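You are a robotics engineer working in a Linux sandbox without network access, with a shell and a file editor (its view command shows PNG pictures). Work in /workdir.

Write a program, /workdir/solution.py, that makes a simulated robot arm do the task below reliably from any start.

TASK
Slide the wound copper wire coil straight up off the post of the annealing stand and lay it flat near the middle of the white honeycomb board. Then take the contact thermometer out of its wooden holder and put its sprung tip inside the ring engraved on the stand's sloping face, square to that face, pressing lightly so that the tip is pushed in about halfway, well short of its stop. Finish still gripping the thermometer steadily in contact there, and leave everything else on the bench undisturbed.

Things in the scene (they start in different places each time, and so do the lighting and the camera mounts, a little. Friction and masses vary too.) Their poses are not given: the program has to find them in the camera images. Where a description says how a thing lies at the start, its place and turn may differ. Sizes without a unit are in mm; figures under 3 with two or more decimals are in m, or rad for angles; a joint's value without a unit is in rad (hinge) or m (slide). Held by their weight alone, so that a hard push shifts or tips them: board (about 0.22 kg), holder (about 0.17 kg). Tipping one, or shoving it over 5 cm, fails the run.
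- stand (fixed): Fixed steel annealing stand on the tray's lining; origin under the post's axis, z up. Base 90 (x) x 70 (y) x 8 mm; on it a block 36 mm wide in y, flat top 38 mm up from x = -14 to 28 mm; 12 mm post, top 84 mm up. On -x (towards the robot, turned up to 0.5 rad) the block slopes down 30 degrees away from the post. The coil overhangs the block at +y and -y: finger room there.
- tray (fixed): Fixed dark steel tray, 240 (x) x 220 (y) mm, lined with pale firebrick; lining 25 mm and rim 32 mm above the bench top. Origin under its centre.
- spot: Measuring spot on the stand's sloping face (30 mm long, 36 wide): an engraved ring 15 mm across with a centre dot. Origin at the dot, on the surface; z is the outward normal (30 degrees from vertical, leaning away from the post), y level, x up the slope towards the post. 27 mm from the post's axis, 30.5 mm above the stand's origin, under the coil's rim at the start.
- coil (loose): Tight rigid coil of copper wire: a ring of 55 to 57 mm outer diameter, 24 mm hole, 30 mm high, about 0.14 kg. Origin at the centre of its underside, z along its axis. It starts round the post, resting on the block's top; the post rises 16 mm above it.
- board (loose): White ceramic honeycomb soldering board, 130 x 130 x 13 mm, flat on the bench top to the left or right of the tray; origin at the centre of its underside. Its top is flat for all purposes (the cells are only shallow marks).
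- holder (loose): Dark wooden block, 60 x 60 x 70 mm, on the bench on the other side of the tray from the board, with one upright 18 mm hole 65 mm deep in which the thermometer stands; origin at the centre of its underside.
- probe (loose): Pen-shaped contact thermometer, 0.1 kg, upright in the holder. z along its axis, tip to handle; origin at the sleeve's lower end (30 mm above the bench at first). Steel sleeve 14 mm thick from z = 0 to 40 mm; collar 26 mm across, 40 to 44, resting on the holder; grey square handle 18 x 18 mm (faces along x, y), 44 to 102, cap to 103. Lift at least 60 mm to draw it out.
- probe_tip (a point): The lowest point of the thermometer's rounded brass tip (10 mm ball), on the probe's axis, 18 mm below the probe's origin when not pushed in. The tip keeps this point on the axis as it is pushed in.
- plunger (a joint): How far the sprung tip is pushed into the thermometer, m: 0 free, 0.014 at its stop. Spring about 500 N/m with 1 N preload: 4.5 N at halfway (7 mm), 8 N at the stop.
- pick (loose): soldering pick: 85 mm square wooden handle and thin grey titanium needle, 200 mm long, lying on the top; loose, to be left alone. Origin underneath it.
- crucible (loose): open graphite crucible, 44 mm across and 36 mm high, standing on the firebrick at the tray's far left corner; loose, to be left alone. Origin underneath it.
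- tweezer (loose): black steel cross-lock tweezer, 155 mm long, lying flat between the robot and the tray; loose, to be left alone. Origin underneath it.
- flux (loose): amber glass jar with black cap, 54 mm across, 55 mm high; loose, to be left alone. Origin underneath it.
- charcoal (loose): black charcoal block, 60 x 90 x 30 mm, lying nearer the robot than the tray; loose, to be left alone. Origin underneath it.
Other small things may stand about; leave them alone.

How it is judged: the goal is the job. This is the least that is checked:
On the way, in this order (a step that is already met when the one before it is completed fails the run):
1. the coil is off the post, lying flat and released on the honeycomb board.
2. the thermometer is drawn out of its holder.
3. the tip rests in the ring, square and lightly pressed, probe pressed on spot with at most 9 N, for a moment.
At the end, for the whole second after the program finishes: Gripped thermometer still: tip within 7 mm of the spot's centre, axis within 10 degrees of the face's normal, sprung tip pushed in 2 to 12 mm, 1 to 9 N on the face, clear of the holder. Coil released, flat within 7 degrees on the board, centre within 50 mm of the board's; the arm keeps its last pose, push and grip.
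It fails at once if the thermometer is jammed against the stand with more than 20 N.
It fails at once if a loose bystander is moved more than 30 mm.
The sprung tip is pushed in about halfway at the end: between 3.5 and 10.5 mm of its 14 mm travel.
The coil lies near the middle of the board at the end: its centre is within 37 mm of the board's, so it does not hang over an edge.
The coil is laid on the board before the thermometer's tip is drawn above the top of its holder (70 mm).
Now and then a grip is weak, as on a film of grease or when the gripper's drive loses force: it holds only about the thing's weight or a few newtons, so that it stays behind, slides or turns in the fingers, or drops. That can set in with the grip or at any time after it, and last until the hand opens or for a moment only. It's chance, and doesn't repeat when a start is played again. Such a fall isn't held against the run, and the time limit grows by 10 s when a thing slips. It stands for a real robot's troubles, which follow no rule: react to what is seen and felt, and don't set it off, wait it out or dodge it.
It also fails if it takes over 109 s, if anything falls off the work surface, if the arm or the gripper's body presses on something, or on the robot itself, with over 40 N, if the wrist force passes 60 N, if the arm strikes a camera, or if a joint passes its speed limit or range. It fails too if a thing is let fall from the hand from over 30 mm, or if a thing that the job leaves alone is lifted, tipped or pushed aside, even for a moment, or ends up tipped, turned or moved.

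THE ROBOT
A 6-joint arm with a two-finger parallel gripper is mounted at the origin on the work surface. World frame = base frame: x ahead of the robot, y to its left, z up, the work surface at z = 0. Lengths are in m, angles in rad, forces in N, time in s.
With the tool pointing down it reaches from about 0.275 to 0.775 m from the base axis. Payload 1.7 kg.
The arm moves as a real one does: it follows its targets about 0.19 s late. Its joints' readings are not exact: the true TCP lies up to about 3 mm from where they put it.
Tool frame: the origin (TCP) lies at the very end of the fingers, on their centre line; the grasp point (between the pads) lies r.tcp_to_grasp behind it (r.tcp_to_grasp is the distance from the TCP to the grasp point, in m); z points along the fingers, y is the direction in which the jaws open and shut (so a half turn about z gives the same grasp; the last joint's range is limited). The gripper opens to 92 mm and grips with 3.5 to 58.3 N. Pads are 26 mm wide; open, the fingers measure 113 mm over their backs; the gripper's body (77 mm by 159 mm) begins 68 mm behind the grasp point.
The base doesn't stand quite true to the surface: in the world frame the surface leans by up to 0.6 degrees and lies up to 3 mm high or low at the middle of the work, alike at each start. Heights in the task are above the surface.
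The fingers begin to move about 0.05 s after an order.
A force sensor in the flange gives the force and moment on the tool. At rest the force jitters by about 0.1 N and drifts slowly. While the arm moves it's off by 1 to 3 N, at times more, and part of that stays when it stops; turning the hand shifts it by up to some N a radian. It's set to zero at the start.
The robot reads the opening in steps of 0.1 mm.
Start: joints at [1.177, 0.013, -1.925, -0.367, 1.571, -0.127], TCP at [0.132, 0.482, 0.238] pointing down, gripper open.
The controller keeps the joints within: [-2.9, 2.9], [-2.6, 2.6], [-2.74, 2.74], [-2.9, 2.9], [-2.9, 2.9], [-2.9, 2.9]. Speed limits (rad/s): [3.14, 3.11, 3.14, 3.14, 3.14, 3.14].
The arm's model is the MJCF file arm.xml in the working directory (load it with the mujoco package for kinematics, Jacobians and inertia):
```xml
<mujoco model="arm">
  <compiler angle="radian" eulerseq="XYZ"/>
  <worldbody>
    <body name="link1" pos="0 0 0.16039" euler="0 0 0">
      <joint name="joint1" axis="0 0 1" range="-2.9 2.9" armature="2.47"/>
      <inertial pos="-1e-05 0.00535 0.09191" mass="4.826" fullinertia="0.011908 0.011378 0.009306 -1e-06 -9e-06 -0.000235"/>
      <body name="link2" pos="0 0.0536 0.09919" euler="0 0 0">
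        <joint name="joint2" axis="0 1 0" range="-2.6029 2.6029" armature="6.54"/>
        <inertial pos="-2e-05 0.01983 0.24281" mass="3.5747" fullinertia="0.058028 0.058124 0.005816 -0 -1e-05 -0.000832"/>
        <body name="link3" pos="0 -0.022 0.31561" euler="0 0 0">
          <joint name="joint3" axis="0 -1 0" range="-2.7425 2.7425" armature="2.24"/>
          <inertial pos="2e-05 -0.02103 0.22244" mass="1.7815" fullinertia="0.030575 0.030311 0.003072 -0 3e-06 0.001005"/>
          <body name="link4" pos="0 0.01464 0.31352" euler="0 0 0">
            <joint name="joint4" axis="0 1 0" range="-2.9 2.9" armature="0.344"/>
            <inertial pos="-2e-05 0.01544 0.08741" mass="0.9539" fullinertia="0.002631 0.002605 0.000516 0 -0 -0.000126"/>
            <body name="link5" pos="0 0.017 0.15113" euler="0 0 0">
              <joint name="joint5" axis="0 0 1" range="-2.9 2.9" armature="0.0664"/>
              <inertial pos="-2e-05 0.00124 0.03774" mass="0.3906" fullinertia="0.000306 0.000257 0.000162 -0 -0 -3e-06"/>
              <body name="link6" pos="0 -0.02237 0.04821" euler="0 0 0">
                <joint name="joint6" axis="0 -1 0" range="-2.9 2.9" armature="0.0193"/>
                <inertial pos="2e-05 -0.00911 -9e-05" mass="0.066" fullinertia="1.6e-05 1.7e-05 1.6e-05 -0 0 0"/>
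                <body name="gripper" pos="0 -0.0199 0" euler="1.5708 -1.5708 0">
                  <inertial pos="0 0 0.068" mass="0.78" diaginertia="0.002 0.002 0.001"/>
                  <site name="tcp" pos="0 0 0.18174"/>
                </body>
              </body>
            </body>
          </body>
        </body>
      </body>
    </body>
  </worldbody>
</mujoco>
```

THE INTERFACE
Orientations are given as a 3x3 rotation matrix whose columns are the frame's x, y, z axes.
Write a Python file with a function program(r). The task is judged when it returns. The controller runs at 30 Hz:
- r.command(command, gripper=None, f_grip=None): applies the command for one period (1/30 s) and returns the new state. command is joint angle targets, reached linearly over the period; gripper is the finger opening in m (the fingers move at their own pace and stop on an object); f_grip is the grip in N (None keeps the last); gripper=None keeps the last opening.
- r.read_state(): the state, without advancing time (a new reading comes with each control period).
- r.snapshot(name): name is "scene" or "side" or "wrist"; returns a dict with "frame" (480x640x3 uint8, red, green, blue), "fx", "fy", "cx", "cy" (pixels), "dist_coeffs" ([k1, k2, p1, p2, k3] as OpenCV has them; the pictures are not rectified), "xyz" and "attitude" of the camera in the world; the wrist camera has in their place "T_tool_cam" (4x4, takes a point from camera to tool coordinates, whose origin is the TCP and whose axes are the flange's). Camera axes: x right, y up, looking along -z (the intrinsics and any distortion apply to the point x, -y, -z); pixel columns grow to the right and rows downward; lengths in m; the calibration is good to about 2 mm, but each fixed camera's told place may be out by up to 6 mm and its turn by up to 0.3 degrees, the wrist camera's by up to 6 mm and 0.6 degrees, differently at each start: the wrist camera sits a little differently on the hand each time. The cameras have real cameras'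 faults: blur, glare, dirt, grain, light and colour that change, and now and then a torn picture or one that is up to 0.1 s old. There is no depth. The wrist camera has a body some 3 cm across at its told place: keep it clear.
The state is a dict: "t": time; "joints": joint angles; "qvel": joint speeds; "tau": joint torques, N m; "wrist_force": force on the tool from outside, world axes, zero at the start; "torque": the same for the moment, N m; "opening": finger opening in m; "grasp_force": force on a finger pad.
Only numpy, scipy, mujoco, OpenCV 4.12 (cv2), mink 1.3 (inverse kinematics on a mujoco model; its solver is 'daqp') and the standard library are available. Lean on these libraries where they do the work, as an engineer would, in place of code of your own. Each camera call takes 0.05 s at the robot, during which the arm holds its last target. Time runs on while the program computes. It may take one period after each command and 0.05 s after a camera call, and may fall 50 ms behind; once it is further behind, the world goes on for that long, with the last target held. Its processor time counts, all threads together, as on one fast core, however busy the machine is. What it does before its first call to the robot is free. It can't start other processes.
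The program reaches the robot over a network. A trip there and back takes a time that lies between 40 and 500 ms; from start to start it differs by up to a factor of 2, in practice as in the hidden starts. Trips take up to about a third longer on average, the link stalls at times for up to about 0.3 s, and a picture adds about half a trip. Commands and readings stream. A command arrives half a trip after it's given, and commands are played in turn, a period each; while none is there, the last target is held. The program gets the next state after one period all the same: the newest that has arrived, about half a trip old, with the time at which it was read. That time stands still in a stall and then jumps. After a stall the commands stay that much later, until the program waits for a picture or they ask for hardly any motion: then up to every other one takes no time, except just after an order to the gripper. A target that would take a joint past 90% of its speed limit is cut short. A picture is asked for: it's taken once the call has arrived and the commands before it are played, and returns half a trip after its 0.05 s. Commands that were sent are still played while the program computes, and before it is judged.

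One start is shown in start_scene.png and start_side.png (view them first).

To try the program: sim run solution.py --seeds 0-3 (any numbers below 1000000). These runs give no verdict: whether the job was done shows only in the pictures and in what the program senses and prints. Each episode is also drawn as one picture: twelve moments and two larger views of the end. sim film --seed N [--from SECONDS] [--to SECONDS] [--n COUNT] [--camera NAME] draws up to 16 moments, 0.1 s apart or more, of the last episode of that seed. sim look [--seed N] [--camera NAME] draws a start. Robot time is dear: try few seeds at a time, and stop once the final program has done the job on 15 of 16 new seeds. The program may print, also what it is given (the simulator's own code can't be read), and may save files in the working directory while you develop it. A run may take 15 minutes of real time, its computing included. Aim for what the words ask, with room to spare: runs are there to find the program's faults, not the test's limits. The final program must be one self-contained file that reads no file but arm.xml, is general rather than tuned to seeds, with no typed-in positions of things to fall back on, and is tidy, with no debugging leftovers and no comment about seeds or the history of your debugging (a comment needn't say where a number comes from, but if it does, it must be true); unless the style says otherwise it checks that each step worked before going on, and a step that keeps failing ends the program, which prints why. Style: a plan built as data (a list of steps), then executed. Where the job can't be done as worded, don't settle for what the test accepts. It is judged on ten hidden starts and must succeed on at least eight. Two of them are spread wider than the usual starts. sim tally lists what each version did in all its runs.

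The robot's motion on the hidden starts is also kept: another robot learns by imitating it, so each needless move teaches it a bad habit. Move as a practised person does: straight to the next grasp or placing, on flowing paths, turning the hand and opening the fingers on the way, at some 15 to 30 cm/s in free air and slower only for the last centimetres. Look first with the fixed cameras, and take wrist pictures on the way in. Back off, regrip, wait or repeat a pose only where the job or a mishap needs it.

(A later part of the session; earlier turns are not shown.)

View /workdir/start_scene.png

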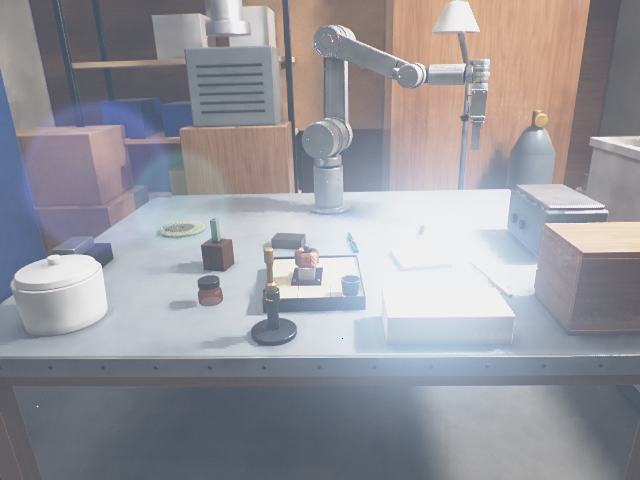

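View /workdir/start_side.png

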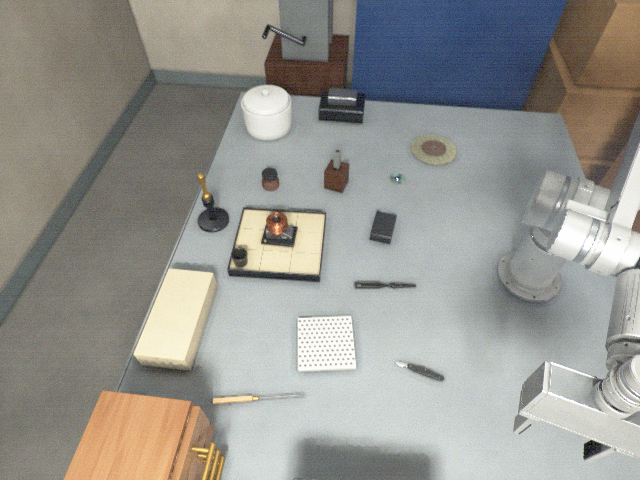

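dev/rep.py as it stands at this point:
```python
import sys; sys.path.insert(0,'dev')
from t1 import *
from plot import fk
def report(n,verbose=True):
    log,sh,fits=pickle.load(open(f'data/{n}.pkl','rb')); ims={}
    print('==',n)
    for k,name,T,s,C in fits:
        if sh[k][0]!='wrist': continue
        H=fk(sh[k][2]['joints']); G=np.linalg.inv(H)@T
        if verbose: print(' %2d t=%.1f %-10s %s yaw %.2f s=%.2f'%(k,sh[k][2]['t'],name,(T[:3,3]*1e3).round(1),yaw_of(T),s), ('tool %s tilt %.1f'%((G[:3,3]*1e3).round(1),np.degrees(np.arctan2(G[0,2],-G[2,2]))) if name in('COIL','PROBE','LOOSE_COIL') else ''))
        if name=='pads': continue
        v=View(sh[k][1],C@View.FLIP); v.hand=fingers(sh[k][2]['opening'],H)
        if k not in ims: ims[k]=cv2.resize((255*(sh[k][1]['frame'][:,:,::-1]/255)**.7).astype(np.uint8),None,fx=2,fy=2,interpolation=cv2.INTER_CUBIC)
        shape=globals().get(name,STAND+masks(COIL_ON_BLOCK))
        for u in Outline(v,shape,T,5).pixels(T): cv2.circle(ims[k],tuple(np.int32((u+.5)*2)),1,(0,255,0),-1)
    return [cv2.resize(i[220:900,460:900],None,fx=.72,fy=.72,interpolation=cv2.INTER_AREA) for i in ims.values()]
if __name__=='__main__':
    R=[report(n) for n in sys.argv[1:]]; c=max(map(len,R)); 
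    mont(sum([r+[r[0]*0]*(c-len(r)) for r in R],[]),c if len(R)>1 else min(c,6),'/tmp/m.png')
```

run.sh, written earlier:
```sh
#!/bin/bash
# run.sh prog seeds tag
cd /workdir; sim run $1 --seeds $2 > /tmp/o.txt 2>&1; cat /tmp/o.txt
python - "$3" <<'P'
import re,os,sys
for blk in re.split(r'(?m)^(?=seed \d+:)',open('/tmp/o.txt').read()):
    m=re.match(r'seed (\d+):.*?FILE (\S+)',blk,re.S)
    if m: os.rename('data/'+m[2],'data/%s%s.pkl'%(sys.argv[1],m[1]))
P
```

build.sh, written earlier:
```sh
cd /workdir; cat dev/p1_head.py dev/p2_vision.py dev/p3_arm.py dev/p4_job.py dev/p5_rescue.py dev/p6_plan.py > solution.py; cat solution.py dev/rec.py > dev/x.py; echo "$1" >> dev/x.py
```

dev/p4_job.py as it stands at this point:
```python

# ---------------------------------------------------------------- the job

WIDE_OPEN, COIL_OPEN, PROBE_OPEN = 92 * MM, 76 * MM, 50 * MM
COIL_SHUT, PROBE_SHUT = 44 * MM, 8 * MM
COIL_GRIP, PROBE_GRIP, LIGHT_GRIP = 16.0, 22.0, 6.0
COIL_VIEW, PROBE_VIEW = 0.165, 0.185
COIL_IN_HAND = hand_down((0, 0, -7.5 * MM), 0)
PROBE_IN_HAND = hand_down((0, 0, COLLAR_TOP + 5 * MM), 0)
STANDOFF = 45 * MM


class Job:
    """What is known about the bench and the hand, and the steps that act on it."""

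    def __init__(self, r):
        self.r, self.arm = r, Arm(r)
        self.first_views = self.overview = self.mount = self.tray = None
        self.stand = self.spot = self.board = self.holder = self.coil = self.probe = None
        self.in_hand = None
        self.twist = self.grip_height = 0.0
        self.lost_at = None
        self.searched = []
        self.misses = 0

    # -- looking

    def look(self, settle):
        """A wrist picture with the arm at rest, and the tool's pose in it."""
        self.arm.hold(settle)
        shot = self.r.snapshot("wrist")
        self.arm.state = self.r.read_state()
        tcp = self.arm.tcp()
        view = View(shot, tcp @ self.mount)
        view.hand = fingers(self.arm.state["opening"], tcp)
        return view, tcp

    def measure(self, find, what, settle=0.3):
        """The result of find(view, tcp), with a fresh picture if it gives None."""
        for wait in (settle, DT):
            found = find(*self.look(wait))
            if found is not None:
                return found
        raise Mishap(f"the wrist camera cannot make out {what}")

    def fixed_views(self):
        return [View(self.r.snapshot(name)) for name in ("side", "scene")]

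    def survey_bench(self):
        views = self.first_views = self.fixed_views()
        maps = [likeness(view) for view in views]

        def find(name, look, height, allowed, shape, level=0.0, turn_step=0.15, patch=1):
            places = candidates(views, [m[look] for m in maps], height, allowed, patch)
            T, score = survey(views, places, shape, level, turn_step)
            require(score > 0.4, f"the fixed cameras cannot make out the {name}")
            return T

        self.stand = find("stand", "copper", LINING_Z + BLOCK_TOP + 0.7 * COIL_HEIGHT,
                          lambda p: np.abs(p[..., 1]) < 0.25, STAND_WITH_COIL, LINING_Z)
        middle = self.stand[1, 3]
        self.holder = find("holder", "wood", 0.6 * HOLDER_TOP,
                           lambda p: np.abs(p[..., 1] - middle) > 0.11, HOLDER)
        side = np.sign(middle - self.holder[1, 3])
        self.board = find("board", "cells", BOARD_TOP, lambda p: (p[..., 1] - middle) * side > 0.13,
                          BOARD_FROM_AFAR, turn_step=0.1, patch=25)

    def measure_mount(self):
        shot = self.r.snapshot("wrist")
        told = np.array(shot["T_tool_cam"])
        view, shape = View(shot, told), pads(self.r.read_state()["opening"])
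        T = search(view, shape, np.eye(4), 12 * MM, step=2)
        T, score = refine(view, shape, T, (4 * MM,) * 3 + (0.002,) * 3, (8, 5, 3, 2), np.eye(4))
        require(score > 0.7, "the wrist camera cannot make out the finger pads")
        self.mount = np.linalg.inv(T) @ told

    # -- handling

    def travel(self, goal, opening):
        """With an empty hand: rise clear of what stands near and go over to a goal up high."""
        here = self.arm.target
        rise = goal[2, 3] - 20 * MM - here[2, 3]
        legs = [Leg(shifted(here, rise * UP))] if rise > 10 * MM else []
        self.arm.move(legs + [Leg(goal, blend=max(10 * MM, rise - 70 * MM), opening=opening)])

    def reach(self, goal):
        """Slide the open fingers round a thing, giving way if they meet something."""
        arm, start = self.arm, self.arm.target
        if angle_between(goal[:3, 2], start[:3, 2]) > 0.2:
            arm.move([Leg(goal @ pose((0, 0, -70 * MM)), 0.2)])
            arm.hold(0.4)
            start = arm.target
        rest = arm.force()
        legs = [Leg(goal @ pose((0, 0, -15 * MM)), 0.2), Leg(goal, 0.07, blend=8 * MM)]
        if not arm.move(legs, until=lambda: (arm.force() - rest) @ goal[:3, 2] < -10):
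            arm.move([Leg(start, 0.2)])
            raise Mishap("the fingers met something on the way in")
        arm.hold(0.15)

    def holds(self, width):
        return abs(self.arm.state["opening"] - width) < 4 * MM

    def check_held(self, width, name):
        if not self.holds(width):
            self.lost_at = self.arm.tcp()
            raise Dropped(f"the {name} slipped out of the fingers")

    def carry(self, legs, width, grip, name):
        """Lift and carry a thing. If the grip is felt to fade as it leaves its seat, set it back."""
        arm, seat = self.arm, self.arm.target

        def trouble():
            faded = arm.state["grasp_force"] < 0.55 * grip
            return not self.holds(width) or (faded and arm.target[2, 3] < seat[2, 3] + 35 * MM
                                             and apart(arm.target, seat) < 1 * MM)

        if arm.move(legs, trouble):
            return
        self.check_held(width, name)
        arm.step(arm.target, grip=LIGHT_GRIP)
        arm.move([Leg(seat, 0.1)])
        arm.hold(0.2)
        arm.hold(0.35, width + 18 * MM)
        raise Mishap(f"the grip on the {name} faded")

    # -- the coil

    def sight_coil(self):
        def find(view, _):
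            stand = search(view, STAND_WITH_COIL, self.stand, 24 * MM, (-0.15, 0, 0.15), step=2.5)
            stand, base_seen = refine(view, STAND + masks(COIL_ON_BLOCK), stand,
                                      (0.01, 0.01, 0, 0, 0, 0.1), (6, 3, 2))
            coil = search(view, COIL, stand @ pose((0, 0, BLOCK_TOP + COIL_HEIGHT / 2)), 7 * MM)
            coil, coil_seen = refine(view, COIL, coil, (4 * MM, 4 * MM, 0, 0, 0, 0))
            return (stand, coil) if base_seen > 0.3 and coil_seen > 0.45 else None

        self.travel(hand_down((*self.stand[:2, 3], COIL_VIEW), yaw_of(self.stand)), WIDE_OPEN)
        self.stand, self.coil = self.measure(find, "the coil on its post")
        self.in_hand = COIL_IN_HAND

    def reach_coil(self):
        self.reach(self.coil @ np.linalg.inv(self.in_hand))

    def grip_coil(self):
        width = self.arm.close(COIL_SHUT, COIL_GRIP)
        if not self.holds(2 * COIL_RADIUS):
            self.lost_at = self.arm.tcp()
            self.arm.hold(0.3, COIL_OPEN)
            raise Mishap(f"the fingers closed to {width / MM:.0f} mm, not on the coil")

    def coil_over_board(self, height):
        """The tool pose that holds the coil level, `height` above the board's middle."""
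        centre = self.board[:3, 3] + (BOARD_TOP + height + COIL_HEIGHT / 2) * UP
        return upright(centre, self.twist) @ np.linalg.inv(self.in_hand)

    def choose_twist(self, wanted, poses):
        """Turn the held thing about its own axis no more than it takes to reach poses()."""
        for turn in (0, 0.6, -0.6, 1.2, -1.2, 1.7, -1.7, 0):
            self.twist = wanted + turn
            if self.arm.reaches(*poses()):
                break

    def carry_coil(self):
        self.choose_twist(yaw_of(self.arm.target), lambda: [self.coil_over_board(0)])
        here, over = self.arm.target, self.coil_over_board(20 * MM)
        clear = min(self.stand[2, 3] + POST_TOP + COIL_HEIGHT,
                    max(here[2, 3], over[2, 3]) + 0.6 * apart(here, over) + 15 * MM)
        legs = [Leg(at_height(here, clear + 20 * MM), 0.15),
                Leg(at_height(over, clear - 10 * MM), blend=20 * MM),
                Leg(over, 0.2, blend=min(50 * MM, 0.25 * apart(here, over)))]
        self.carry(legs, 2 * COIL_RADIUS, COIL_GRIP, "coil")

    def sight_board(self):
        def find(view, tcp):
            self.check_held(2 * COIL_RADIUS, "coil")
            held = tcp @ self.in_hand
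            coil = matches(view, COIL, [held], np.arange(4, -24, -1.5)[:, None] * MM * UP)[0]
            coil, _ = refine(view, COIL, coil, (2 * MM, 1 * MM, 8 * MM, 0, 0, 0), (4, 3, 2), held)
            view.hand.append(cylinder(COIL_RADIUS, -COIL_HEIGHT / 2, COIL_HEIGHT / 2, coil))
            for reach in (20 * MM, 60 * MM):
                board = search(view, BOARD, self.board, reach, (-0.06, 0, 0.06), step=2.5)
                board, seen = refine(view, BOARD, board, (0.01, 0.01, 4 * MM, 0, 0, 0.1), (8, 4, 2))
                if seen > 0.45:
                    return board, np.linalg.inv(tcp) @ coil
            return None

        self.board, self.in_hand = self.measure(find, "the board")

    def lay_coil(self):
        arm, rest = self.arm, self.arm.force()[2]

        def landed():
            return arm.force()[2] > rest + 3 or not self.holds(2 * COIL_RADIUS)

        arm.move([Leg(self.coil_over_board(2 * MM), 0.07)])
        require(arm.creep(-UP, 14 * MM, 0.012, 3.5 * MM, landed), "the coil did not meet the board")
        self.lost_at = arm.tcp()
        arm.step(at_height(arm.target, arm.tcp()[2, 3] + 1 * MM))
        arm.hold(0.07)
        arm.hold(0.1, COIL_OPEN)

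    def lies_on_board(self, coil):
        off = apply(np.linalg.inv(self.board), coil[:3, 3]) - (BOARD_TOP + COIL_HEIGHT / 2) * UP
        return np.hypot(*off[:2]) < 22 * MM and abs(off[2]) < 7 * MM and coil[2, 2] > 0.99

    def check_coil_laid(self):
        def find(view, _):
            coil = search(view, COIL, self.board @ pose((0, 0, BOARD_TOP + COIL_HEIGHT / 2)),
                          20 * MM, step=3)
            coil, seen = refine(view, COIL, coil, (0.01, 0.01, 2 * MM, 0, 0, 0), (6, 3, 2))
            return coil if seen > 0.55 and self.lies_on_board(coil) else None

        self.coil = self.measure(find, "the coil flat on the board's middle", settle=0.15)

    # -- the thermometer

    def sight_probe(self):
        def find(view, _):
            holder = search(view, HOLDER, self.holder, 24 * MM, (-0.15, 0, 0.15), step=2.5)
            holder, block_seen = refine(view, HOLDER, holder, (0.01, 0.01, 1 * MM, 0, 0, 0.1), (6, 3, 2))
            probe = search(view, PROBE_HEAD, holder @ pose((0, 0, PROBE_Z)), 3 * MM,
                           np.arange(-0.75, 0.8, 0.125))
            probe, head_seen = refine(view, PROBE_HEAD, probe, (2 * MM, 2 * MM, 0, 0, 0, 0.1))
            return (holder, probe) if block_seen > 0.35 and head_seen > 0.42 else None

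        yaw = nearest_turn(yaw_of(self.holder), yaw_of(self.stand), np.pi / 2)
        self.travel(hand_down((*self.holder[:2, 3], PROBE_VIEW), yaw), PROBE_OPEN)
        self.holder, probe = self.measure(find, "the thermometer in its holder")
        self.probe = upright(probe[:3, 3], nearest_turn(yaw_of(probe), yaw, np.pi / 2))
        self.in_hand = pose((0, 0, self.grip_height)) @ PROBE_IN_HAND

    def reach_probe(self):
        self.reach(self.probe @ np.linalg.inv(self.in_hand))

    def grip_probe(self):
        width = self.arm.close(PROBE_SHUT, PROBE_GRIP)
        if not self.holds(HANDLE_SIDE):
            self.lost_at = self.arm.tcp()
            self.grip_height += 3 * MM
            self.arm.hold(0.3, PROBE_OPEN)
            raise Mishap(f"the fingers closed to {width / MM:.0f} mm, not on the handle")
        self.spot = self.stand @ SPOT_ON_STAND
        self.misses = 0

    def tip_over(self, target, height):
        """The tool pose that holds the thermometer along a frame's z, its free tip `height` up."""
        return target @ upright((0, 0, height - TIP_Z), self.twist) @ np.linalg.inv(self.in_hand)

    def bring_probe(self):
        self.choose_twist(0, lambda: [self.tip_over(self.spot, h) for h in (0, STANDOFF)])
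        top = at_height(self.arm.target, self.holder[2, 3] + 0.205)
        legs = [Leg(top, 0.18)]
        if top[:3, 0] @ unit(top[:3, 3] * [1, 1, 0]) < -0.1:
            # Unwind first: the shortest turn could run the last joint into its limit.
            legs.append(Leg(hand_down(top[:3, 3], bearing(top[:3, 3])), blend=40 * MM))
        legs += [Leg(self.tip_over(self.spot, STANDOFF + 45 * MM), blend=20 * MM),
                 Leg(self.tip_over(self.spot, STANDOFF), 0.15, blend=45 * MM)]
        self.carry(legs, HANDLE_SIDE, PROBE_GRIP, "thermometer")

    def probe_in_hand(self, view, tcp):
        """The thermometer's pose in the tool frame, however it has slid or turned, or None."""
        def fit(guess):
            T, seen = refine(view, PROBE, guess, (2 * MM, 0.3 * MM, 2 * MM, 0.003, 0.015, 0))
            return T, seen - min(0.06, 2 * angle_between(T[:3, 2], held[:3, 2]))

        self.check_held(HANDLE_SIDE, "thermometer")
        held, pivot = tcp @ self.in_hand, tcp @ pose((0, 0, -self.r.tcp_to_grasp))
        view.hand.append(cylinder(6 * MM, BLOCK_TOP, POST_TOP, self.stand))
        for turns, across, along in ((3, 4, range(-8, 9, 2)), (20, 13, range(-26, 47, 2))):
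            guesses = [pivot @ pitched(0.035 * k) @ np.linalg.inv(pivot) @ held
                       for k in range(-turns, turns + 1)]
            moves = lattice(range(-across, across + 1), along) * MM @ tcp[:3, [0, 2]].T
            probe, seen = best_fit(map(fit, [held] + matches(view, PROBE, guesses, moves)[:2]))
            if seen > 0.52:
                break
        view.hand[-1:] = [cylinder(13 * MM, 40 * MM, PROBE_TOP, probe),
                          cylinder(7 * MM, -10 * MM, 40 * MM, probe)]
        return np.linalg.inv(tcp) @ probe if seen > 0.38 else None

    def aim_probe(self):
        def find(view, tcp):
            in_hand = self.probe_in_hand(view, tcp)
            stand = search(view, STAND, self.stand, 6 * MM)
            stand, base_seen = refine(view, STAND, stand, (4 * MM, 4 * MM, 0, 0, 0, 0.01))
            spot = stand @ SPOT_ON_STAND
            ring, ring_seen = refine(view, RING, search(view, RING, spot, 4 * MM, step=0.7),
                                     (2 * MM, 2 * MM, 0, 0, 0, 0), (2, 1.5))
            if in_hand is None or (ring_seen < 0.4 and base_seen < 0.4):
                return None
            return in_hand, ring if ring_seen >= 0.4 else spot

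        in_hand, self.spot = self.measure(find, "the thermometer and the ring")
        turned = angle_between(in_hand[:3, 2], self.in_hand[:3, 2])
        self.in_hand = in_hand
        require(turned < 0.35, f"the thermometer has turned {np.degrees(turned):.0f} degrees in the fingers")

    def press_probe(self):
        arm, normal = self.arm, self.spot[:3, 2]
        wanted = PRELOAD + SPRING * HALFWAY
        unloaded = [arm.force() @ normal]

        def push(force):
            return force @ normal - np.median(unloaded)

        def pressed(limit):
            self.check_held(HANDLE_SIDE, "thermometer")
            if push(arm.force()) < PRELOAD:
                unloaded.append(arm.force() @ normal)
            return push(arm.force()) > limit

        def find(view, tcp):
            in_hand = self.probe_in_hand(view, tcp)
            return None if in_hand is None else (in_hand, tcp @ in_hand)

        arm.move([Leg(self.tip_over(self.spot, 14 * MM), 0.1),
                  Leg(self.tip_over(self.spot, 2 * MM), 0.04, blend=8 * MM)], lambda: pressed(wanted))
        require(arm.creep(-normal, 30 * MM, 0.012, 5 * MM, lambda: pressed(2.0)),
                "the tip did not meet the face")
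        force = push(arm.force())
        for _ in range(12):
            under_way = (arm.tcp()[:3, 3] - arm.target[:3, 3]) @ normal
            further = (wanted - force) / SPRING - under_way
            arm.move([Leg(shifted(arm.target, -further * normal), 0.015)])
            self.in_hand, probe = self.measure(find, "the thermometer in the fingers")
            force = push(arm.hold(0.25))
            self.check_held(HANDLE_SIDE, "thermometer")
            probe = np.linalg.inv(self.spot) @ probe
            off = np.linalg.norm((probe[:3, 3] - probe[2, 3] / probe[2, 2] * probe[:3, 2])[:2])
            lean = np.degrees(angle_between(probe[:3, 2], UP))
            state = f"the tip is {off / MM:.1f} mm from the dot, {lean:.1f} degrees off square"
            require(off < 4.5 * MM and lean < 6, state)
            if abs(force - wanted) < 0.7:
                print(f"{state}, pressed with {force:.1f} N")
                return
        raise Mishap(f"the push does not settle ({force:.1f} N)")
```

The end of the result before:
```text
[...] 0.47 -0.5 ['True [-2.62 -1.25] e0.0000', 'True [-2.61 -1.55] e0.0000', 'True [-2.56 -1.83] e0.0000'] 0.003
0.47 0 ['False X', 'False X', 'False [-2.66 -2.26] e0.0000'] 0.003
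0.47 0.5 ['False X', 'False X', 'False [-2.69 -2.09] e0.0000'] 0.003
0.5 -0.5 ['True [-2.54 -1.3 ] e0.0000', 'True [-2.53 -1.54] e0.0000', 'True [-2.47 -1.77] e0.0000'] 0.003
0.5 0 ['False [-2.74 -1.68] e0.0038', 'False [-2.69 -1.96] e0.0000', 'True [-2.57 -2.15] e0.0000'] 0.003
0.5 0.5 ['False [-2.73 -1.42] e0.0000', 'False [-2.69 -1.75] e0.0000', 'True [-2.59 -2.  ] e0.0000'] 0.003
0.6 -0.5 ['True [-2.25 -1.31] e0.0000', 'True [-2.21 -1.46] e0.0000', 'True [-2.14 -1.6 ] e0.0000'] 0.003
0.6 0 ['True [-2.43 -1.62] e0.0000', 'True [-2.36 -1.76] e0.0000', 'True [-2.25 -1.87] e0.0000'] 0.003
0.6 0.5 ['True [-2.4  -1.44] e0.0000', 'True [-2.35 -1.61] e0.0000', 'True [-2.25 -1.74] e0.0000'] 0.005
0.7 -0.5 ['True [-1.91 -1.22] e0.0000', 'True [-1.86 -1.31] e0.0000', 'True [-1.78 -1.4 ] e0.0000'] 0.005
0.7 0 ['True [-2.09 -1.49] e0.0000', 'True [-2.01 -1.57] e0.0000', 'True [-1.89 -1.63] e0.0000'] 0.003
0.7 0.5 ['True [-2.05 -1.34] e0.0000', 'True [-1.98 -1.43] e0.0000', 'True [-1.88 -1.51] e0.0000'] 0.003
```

```bash
cd /workdir; python - <<'E'
s=open('dev/p4_job.py').read()
s=s.replace("PROBE_IN_HAND = hand_down((0, 0, COLLAR_TOP + 5 * MM), 0)\n","")
s=s.replace('''        self.in_hand = pose((0, 0, self.grip_height)) @ PROBE_IN_HAND

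    def reach_probe(self):
        self.reach(self.probe @ np.linalg.inv(self.in_hand))
''','''
    def reach_probe(self):
        """Come down round the handle, slanted if a straight grip would fold the elbow too far."""
        self.spot, self.twist = self.stand @ SPOT_ON_STAND, 0.0
        for slant in np.arange(0, 0.8, 0.15):
            height = COLLAR_TOP + self.collar_gap + 13 * MM * np.sin(slant)
            grasp = pose((0, 0, height + 15 * MM)) @ pitched(slant) @ hand_down((0, 0, -15 * MM), 0)
            self.in_hand = np.linalg.inv(grasp)
            grasp = self.probe @ grasp
            way = [T for T, _ in path(grasp, self.way_to_spot(grasp))]
            if self.arm.reaches(*way[:30:-12], self.tip_over(self.spot, 0)):
                break
        self.reach(grasp)
''')
s=s.replace("self.twist = self.grip_height = 0.0","self.twist, self.collar_gap = 0.0, 5 * MM").replace("self.grip_height += 3 * MM","self.collar_gap += 3 * MM")
s=s.replace('''        self.spot = self.stand @ SPOT_ON_STAND
        self.misses = 0
''','''        self.misses = 0
''')
s=s.replace('''    def bring_probe(self):
        self.choose_twist(0, lambda: [self.tip_over(self.spot, h) for h in (0, STANDOFF)])
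        top = at_height(self.arm.target, self.holder[2, 3] + 0.205)
''','''    def way_to_spot(self, start):
        top = at_height(start, self.holder[2, 3] + 0.205)
''')
s=s.replace('''        legs += [Leg(self.tip_over(self.spot, STANDOFF + 45 * MM), blend=20 * MM),
                 Leg(self.tip_over(self.spot, STANDOFF), 0.15, blend=45 * MM)]
        self.carry(legs, HANDLE_SIDE''','''        return legs + [Leg(self.tip_over(self.spot, STANDOFF + 45 * MM), blend=20 * MM),
                       Leg(self.tip_over(self.spot, STANDOFF), 0.15, blend=45 * MM)]

    def bring_probe(self):
        self.spot = self.stand @ SPOT_ON_STAND
        self.choose_twist(0, lambda: [self.tip_over(self.spot, h) for h in (0, STANDOFF)])
        self.carry(self.way_to_spot(self.arm.target), HANDLE_SIDE''')
s=s.replace("if angle_between(goal[:3, 2], start[:3, 2]) > 0.2:","if Rotation.from_matrix(goal[:3, :3] @ start[:3, :3].T).magnitude() > 0.65:")
s=s.replace('''            stand = search(view, STAND_WITH_COIL, self.stand, 24 * MM, (-0.15, 0, 0.15), step=2.5)''','''            stand = search(view, STAND_WITH_COIL, self.stand, 30 * MM, (-0.15, 0, 0.15), step=2.5)''')
s=s.replace("HOLDER, self.holder, 24 * MM,","HOLDER, self.holder, 33 * MM,")
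open('dev/p4_job.py','w').write(s)
E
sh dev/build.sh; dev/run.sh dev/x.py 7 d;  dev/run.sh dev/x.py 12-14 d; python dev/rep.py d7 d12 d13 d14
```

View /tmp/m.png

```text
seed 7: ran (30.97 s, 0.61 s of it while the program computed)
  peaks (forces smoothed over 0.04 s; joint_speed as a share of its limit): {'wrist_N': 8.5, 'joint_speed': 0.31}
  printed:
    the tip is 0.1 mm from the dot, 1.1 degrees off square, pressed with 4.9 N
    Done: the coil lies on the board and the thermometer is held in the ring.
    FILE r_453570.pkl
seed 7 drawn, picture: /workdir/pics/film_31_7.png
1 run
seed 12: ran (27.44 s, 0.5 s of it while the program computed)
  peaks (forces smoothed over 0.04 s; joint_speed as a share of its limit): {'wrist_N': 11.31, 'joint_speed': 0.4}
  printed:
    the tip is 0.2 mm from the dot, 0.5 degrees off square, pressed with 5.0 N
    Done: the coil lies on the board and the thermometer is held in the ring.
    FILE r_454451.pkl
seed 13: ran (29.07 s, 0.47 s of it while the program computed)
  peaks (forces smoothed over 0.04 s; joint_speed as a share of its limit): {'wrist_N': 7.12, 'joint_speed': 0.45}
  printed:
    7.4 s, carry the coil: the coil slipped out of the fingers
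    the tip is 0.2 mm from the dot, 0.4 degrees off square, pressed with 4.7 N
    Done: the coil lies on the board and the thermometer is held in the ring.
    FILE r_459205.pkl
seed 14: ran (26.28 s, 0.58 s of it while the program computed)
  peaks (forces smoothed over 0.04 s; joint_speed as a share of its limit): {'wrist_N': 19.78, 'joint_speed': 0.39}
  printed:
    the tip is 0.2 mm from the dot, 0.1 degrees off square, pressed with 4.1 N
    Done: the coil lies on the board and the thermometer is held in the ring.
    FILE r_462507.pkl
seed 12 drawn, picture: /workdir/pics/film_34_12.png
seed 13 drawn, picture: /workdir/pics/film_34_13.png
seed 14 drawn, picture: /workdir/pics/film_34_14.png
3 run
== d7
  2 t=2.1 pads       [ 0.9 -1.  -0.8] yaw 0.00 s=0.93 
  3 t=5.8 stand      [506.5 -66.8  25. ] yaw 0.22 s=0.76 
  3 t=5.8 COIL       [505.8 -66.2  78. ] yaw 0.22 s=0.74 tool [-2.1  4.2 87.3] tilt 0.0
  4 t=10.9 COIL       [ 403.1 -300.5   47.2] yaw 0.22 s=0.83 tool [-1.1  0.3 -6.2] tilt 0.0
  4 t=10.9 BOARD      [ 401.9 -308.1    2.7] yaw -0.21 s=0.96 
  5 t=14.0 COIL       [ 403.6 -309.4   31.9] yaw -0.21 s=0.87 tool [-0.1  1.4 -7.6] tilt 0.0
  6 t=17.9 HOLDER     [424.8 263.6  -3.5] yaw 0.18 s=0.86 
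  6 t=17.9 PROBE_HEAD [425.7 264.7  26.5] yaw 0.39 s=0.78 
  7 t=23.4 PROBE      [449.1 -80.6 110. ] yaw 0.22 s=0.69 tool [ 9.4  0.5 50.6] tilt -9.0
  7 t=23.4 PROBE      [449.1 -80.6 109.9] yaw 0.22 s=0.69 tool [ 9.4  0.5 50.6] tilt -9.1
  7 t=23.4 PROBE      [449.3 -80.6 108.9] yaw 0.22 s=0.68 tool [ 9.3  0.5 51.7] tilt -9.5
  7 t=23.4 STAND      [507.5 -64.7  25. ] yaw 0.23 s=0.89 
  7 t=23.4 RING       [481.8 -70.2  55.9] yaw 0.23 s=0.77 
  8 t=27.3 PROBE      [476.4 -71.5  65.7] yaw 0.23 s=0.64 tool [ 9.2  0.4 49.5] tilt -8.4
  8 t=27.3 PROBE      [476.4 -71.5  65.7] yaw 0.23 s=0.64 tool [ 9.2  0.4 49.5] tilt -8.4
  8 t=27.3 PROBE      [475.8 -71.6  68.4] yaw 0.23 s=0.61 tool [ 9.6  0.4 46.7] tilt -7.6
  9 t=28.9 PROBE      [476.7 -71.3  65.4] yaw 0.23 s=0.58 tool [ 9.4  0.4 48.2] tilt -8.0
  9 t=28.9 PROBE      [476.7 -71.3  65.4] yaw 0.23 s=0.58 tool [ 9.4  0.4 48.2] tilt -8.0
  9 t=28.9 PROBE      [475.9 -71.4  69.8] yaw 0.23 s=0.57 tool [10.2  0.3 43.8] tilt -6.8
== d12
  2 t=1.3 pads       [ 2.4  0.1 -2.3] yaw 0.00 s=0.85 
  3 t=4.8 stand      [589.5  83.5  25. ] yaw -0.37 s=0.68 
  3 t=4.8 COIL       [593.9  84.4  78. ] yaw -0.37 s=0.80 tool [ 1.2  2.4 87.7] tilt 0.1
  4 t=9.7 COIL       [509.6 400.1  47.5] yaw -0.37 s=0.76 tool [-1.4  0.7 -5.4] tilt -0.0
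  4 t=9.7 BOARD      [510.7 397.9  -1.4] yaw -0.15 s=0.94 
  5 t=12.3 COIL       [513.  398.9  27.5] yaw -0.15 s=0.90 tool [ 0.2 -0.9 -7.5] tilt 0.0
  6 t=16.0 HOLDER     [ 534.4 -182.    -1.7] yaw 0.31 s=0.71 
  6 t=16.0 PROBE_HEAD [ 534.8 -181.7   28.3] yaw 0.31 s=0.73 
  7 t=20.9 PROBE      [534.5 105.4 111.8] yaw -0.37 s=0.66 tool [ 0.4  0.2 48.3] tilt -0.6
  7 t=20.9 PROBE      [535.  105.2 110.5] yaw -0.37 s=0.65 tool [ 0.2  0.2 49.7] tilt -1.2
  7 t=20.9 PROBE      [534.2 105.5 112.6] yaw -0.37 s=0.66 tool [ 0.6  0.2 47.4] tilt -0.4
  7 t=20.9 STAND      [590.  84.  25.] yaw -0.36 s=0.73 
  7 t=20.9 RING       [565.1  93.6  55.7] yaw -0.36 s=0.79 
  8 t=24.1 PROBE      [560.6  95.5  64.5] yaw -0.36 s=0.63 tool [ 0.6  0.1 47.6] tilt -0.6
  8 t=24.1 PROBE      [560.6  95.5  64.5] yaw -0.36 s=0.63 tool [ 0.6  0.1 47.6] tilt -0.6
  8 t=24.1 PROBE      [561.6  94.9  61. ] yaw -0.36 s=0.58 tool [-0.1  0.3 51.2] tilt -1.6
  9 t=25.6 PROBE      [562.   94.7  60.9] yaw -0.36 s=0.60 tool [ 0.4  0.3 48.7] tilt -0.9
  9 t=25.6 PROBE      [562.   94.7  60.9] yaw -0.36 s=0.60 tool [ 0.4  0.3 48.7] tilt -0.9
  9 t=25.6 PROBE      [563.2  94.2  57.9] yaw -0.36 s=0.60 tool [ 0.   0.4 51.9] tilt -2.0
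== d13
  2 t=1.3 pads       [ 0.8  3.8 -1.9] yaw 0.00 s=0.93 
  3 t=4.9 stand      [594.1  16.5  25. ] yaw -0.44 s=0.67 
  3 t=4.9 COIL       [598.4  17.1  78. ] yaw -0.44 s=0.79 tool [ 4.3 -0.4 87.4] tilt 0.0
  4 t=8.6 stand      [593.6  17.3  25. ] yaw -0.44 s=0.68 
  4 t=8.6 COIL       [594.2  15.5  78. ] yaw -0.44 s=0.77 tool [ 0.7  0.4 86.7] tilt -0.0
  5 t=13.5 COIL       [ 466.8 -294.5   47.7] yaw -0.44 s=0.82 tool [-1.2  0.5 -5.7] tilt 0.0
  5 t=13.5 BOARD      [ 471.4 -292.2    2.5] yaw 0.01 s=0.97 
  6 t=15.8 COIL       [ 473.1 -293.2   31.6] yaw 0.01 s=0.83 tool [ 0.5  0.6 -7.2] tilt -0.0
  7 t=19.4 HOLDER     [503.3 236.4  -1.5] yaw 0.03 s=0.76 
  7 t=19.4 PROBE_HEAD [503.2 237.3  28.5] yaw 0.30 s=0.82 
  8 t=24.0 PROBE      [540.2  42.8 109.6] yaw -0.44 s=0.64 tool [-1.4  0.5 50.7] tilt -0.5
  8 t=24.0 PROBE      [540.2  42.8 109.5] yaw -0.44 s=0.64 tool [-1.4  0.5 50.8] tilt -0.5
  8 t=24.0 PROBE      [540.8  42.4 107.8] yaw -0.44 s=0.65 tool [-1.6  0.6 52.6] tilt -1.2
  8 t=24.0 STAND      [597.3  14.7  25. ] yaw -0.44 s=0.84 
  8 t=24.0 RING       [573.1  26.5  55.6] yaw -0.44 s=0.85 
  9 t=27.1 PROBE      [567.8  29.   65.5] yaw -0.44 s=0.70 tool [-1.6  0.5 50.2] tilt -0.0
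  9 t=27.1 PROBE      [567.8  29.   65.5] yaw -0.44 s=0.70 tool [-1.6  0.5 50.2] tilt -0.0
  9 t=27.1 PROBE      [567.5  29.2  66.6] yaw -0.44 s=0.70 tool [-1.4  0.5 49.1] tilt 0.3
== d14
  2 t=1.4 pads       [-1.3  2.  -0.1] yaw 0.00 s=0.92 
  3 t=5.0 stand      [526.9 -15.7  25. ] yaw 0.36 s=0.75 
  3 t=5.0 COIL       [530.1 -14.6  78. ] yaw 0.36 s=0.93 tool [-1.2 -0.4 87.3] tilt 0.0
  4 t=9.9 COIL       [ 347.8 -244.8   47.5] yaw 0.36 s=0.88 tool [-1.2  0.4 -6.3] tilt -0.0
  4 t=9.9 BOARD      [ 344.8 -246.3    2.7] yaw -0.13 s=0.96 
  5 t=12.3 COIL       [ 346.6 -246.9   32.1] yaw -0.13 s=0.90 tool [ 0.4  1.6 -8.3] tilt -0.0
  6 t=16.1 HOLDER     [409.1 348.3  -2.9] yaw 0.29 s=0.76 
  6 t=16.1 PROBE_HEAD [409.5 348.9  27.1] yaw 0.53 s=0.84 
  7 t=21.4 PROBE      [471.3 -36.6 110.2] yaw 0.36 s=0.66 tool [-0.6  0.2 49.4] tilt -0.4
  7 t=21.4 PROBE      [471.3 -36.6 110.2] yaw 0.36 s=0.66 tool [-0.6  0.2 49.4] tilt -0.4
  7 t=21.4 PROBE      [472.1 -36.3 108.4] yaw 0.36 s=0.69 tool [-0.8  0.2 51.4] tilt -1.3
  7 t=21.4 STAND      [532.3 -16.2  25. ] yaw 0.36 s=0.77 
  7 t=21.4 RING       [506.6 -25.3  55.3] yaw 0.36 s=0.79 
  8 t=24.4 PROBE      [500.9 -27.5  65.4] yaw 0.36 s=0.76 tool [-0.9  0.1 50. ] tilt -0.5
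  8 t=24.4 PROBE      [500.9 -27.5  65.4] yaw 0.36 s=0.76 tool [-0.9  0.1 50. ] tilt -0.5
  8 t=24.4 PROBE      [501.5 -27.3  64.1] yaw 0.36 s=0.77 tool [-1.1  0.2 51.4] tilt -1.0
```

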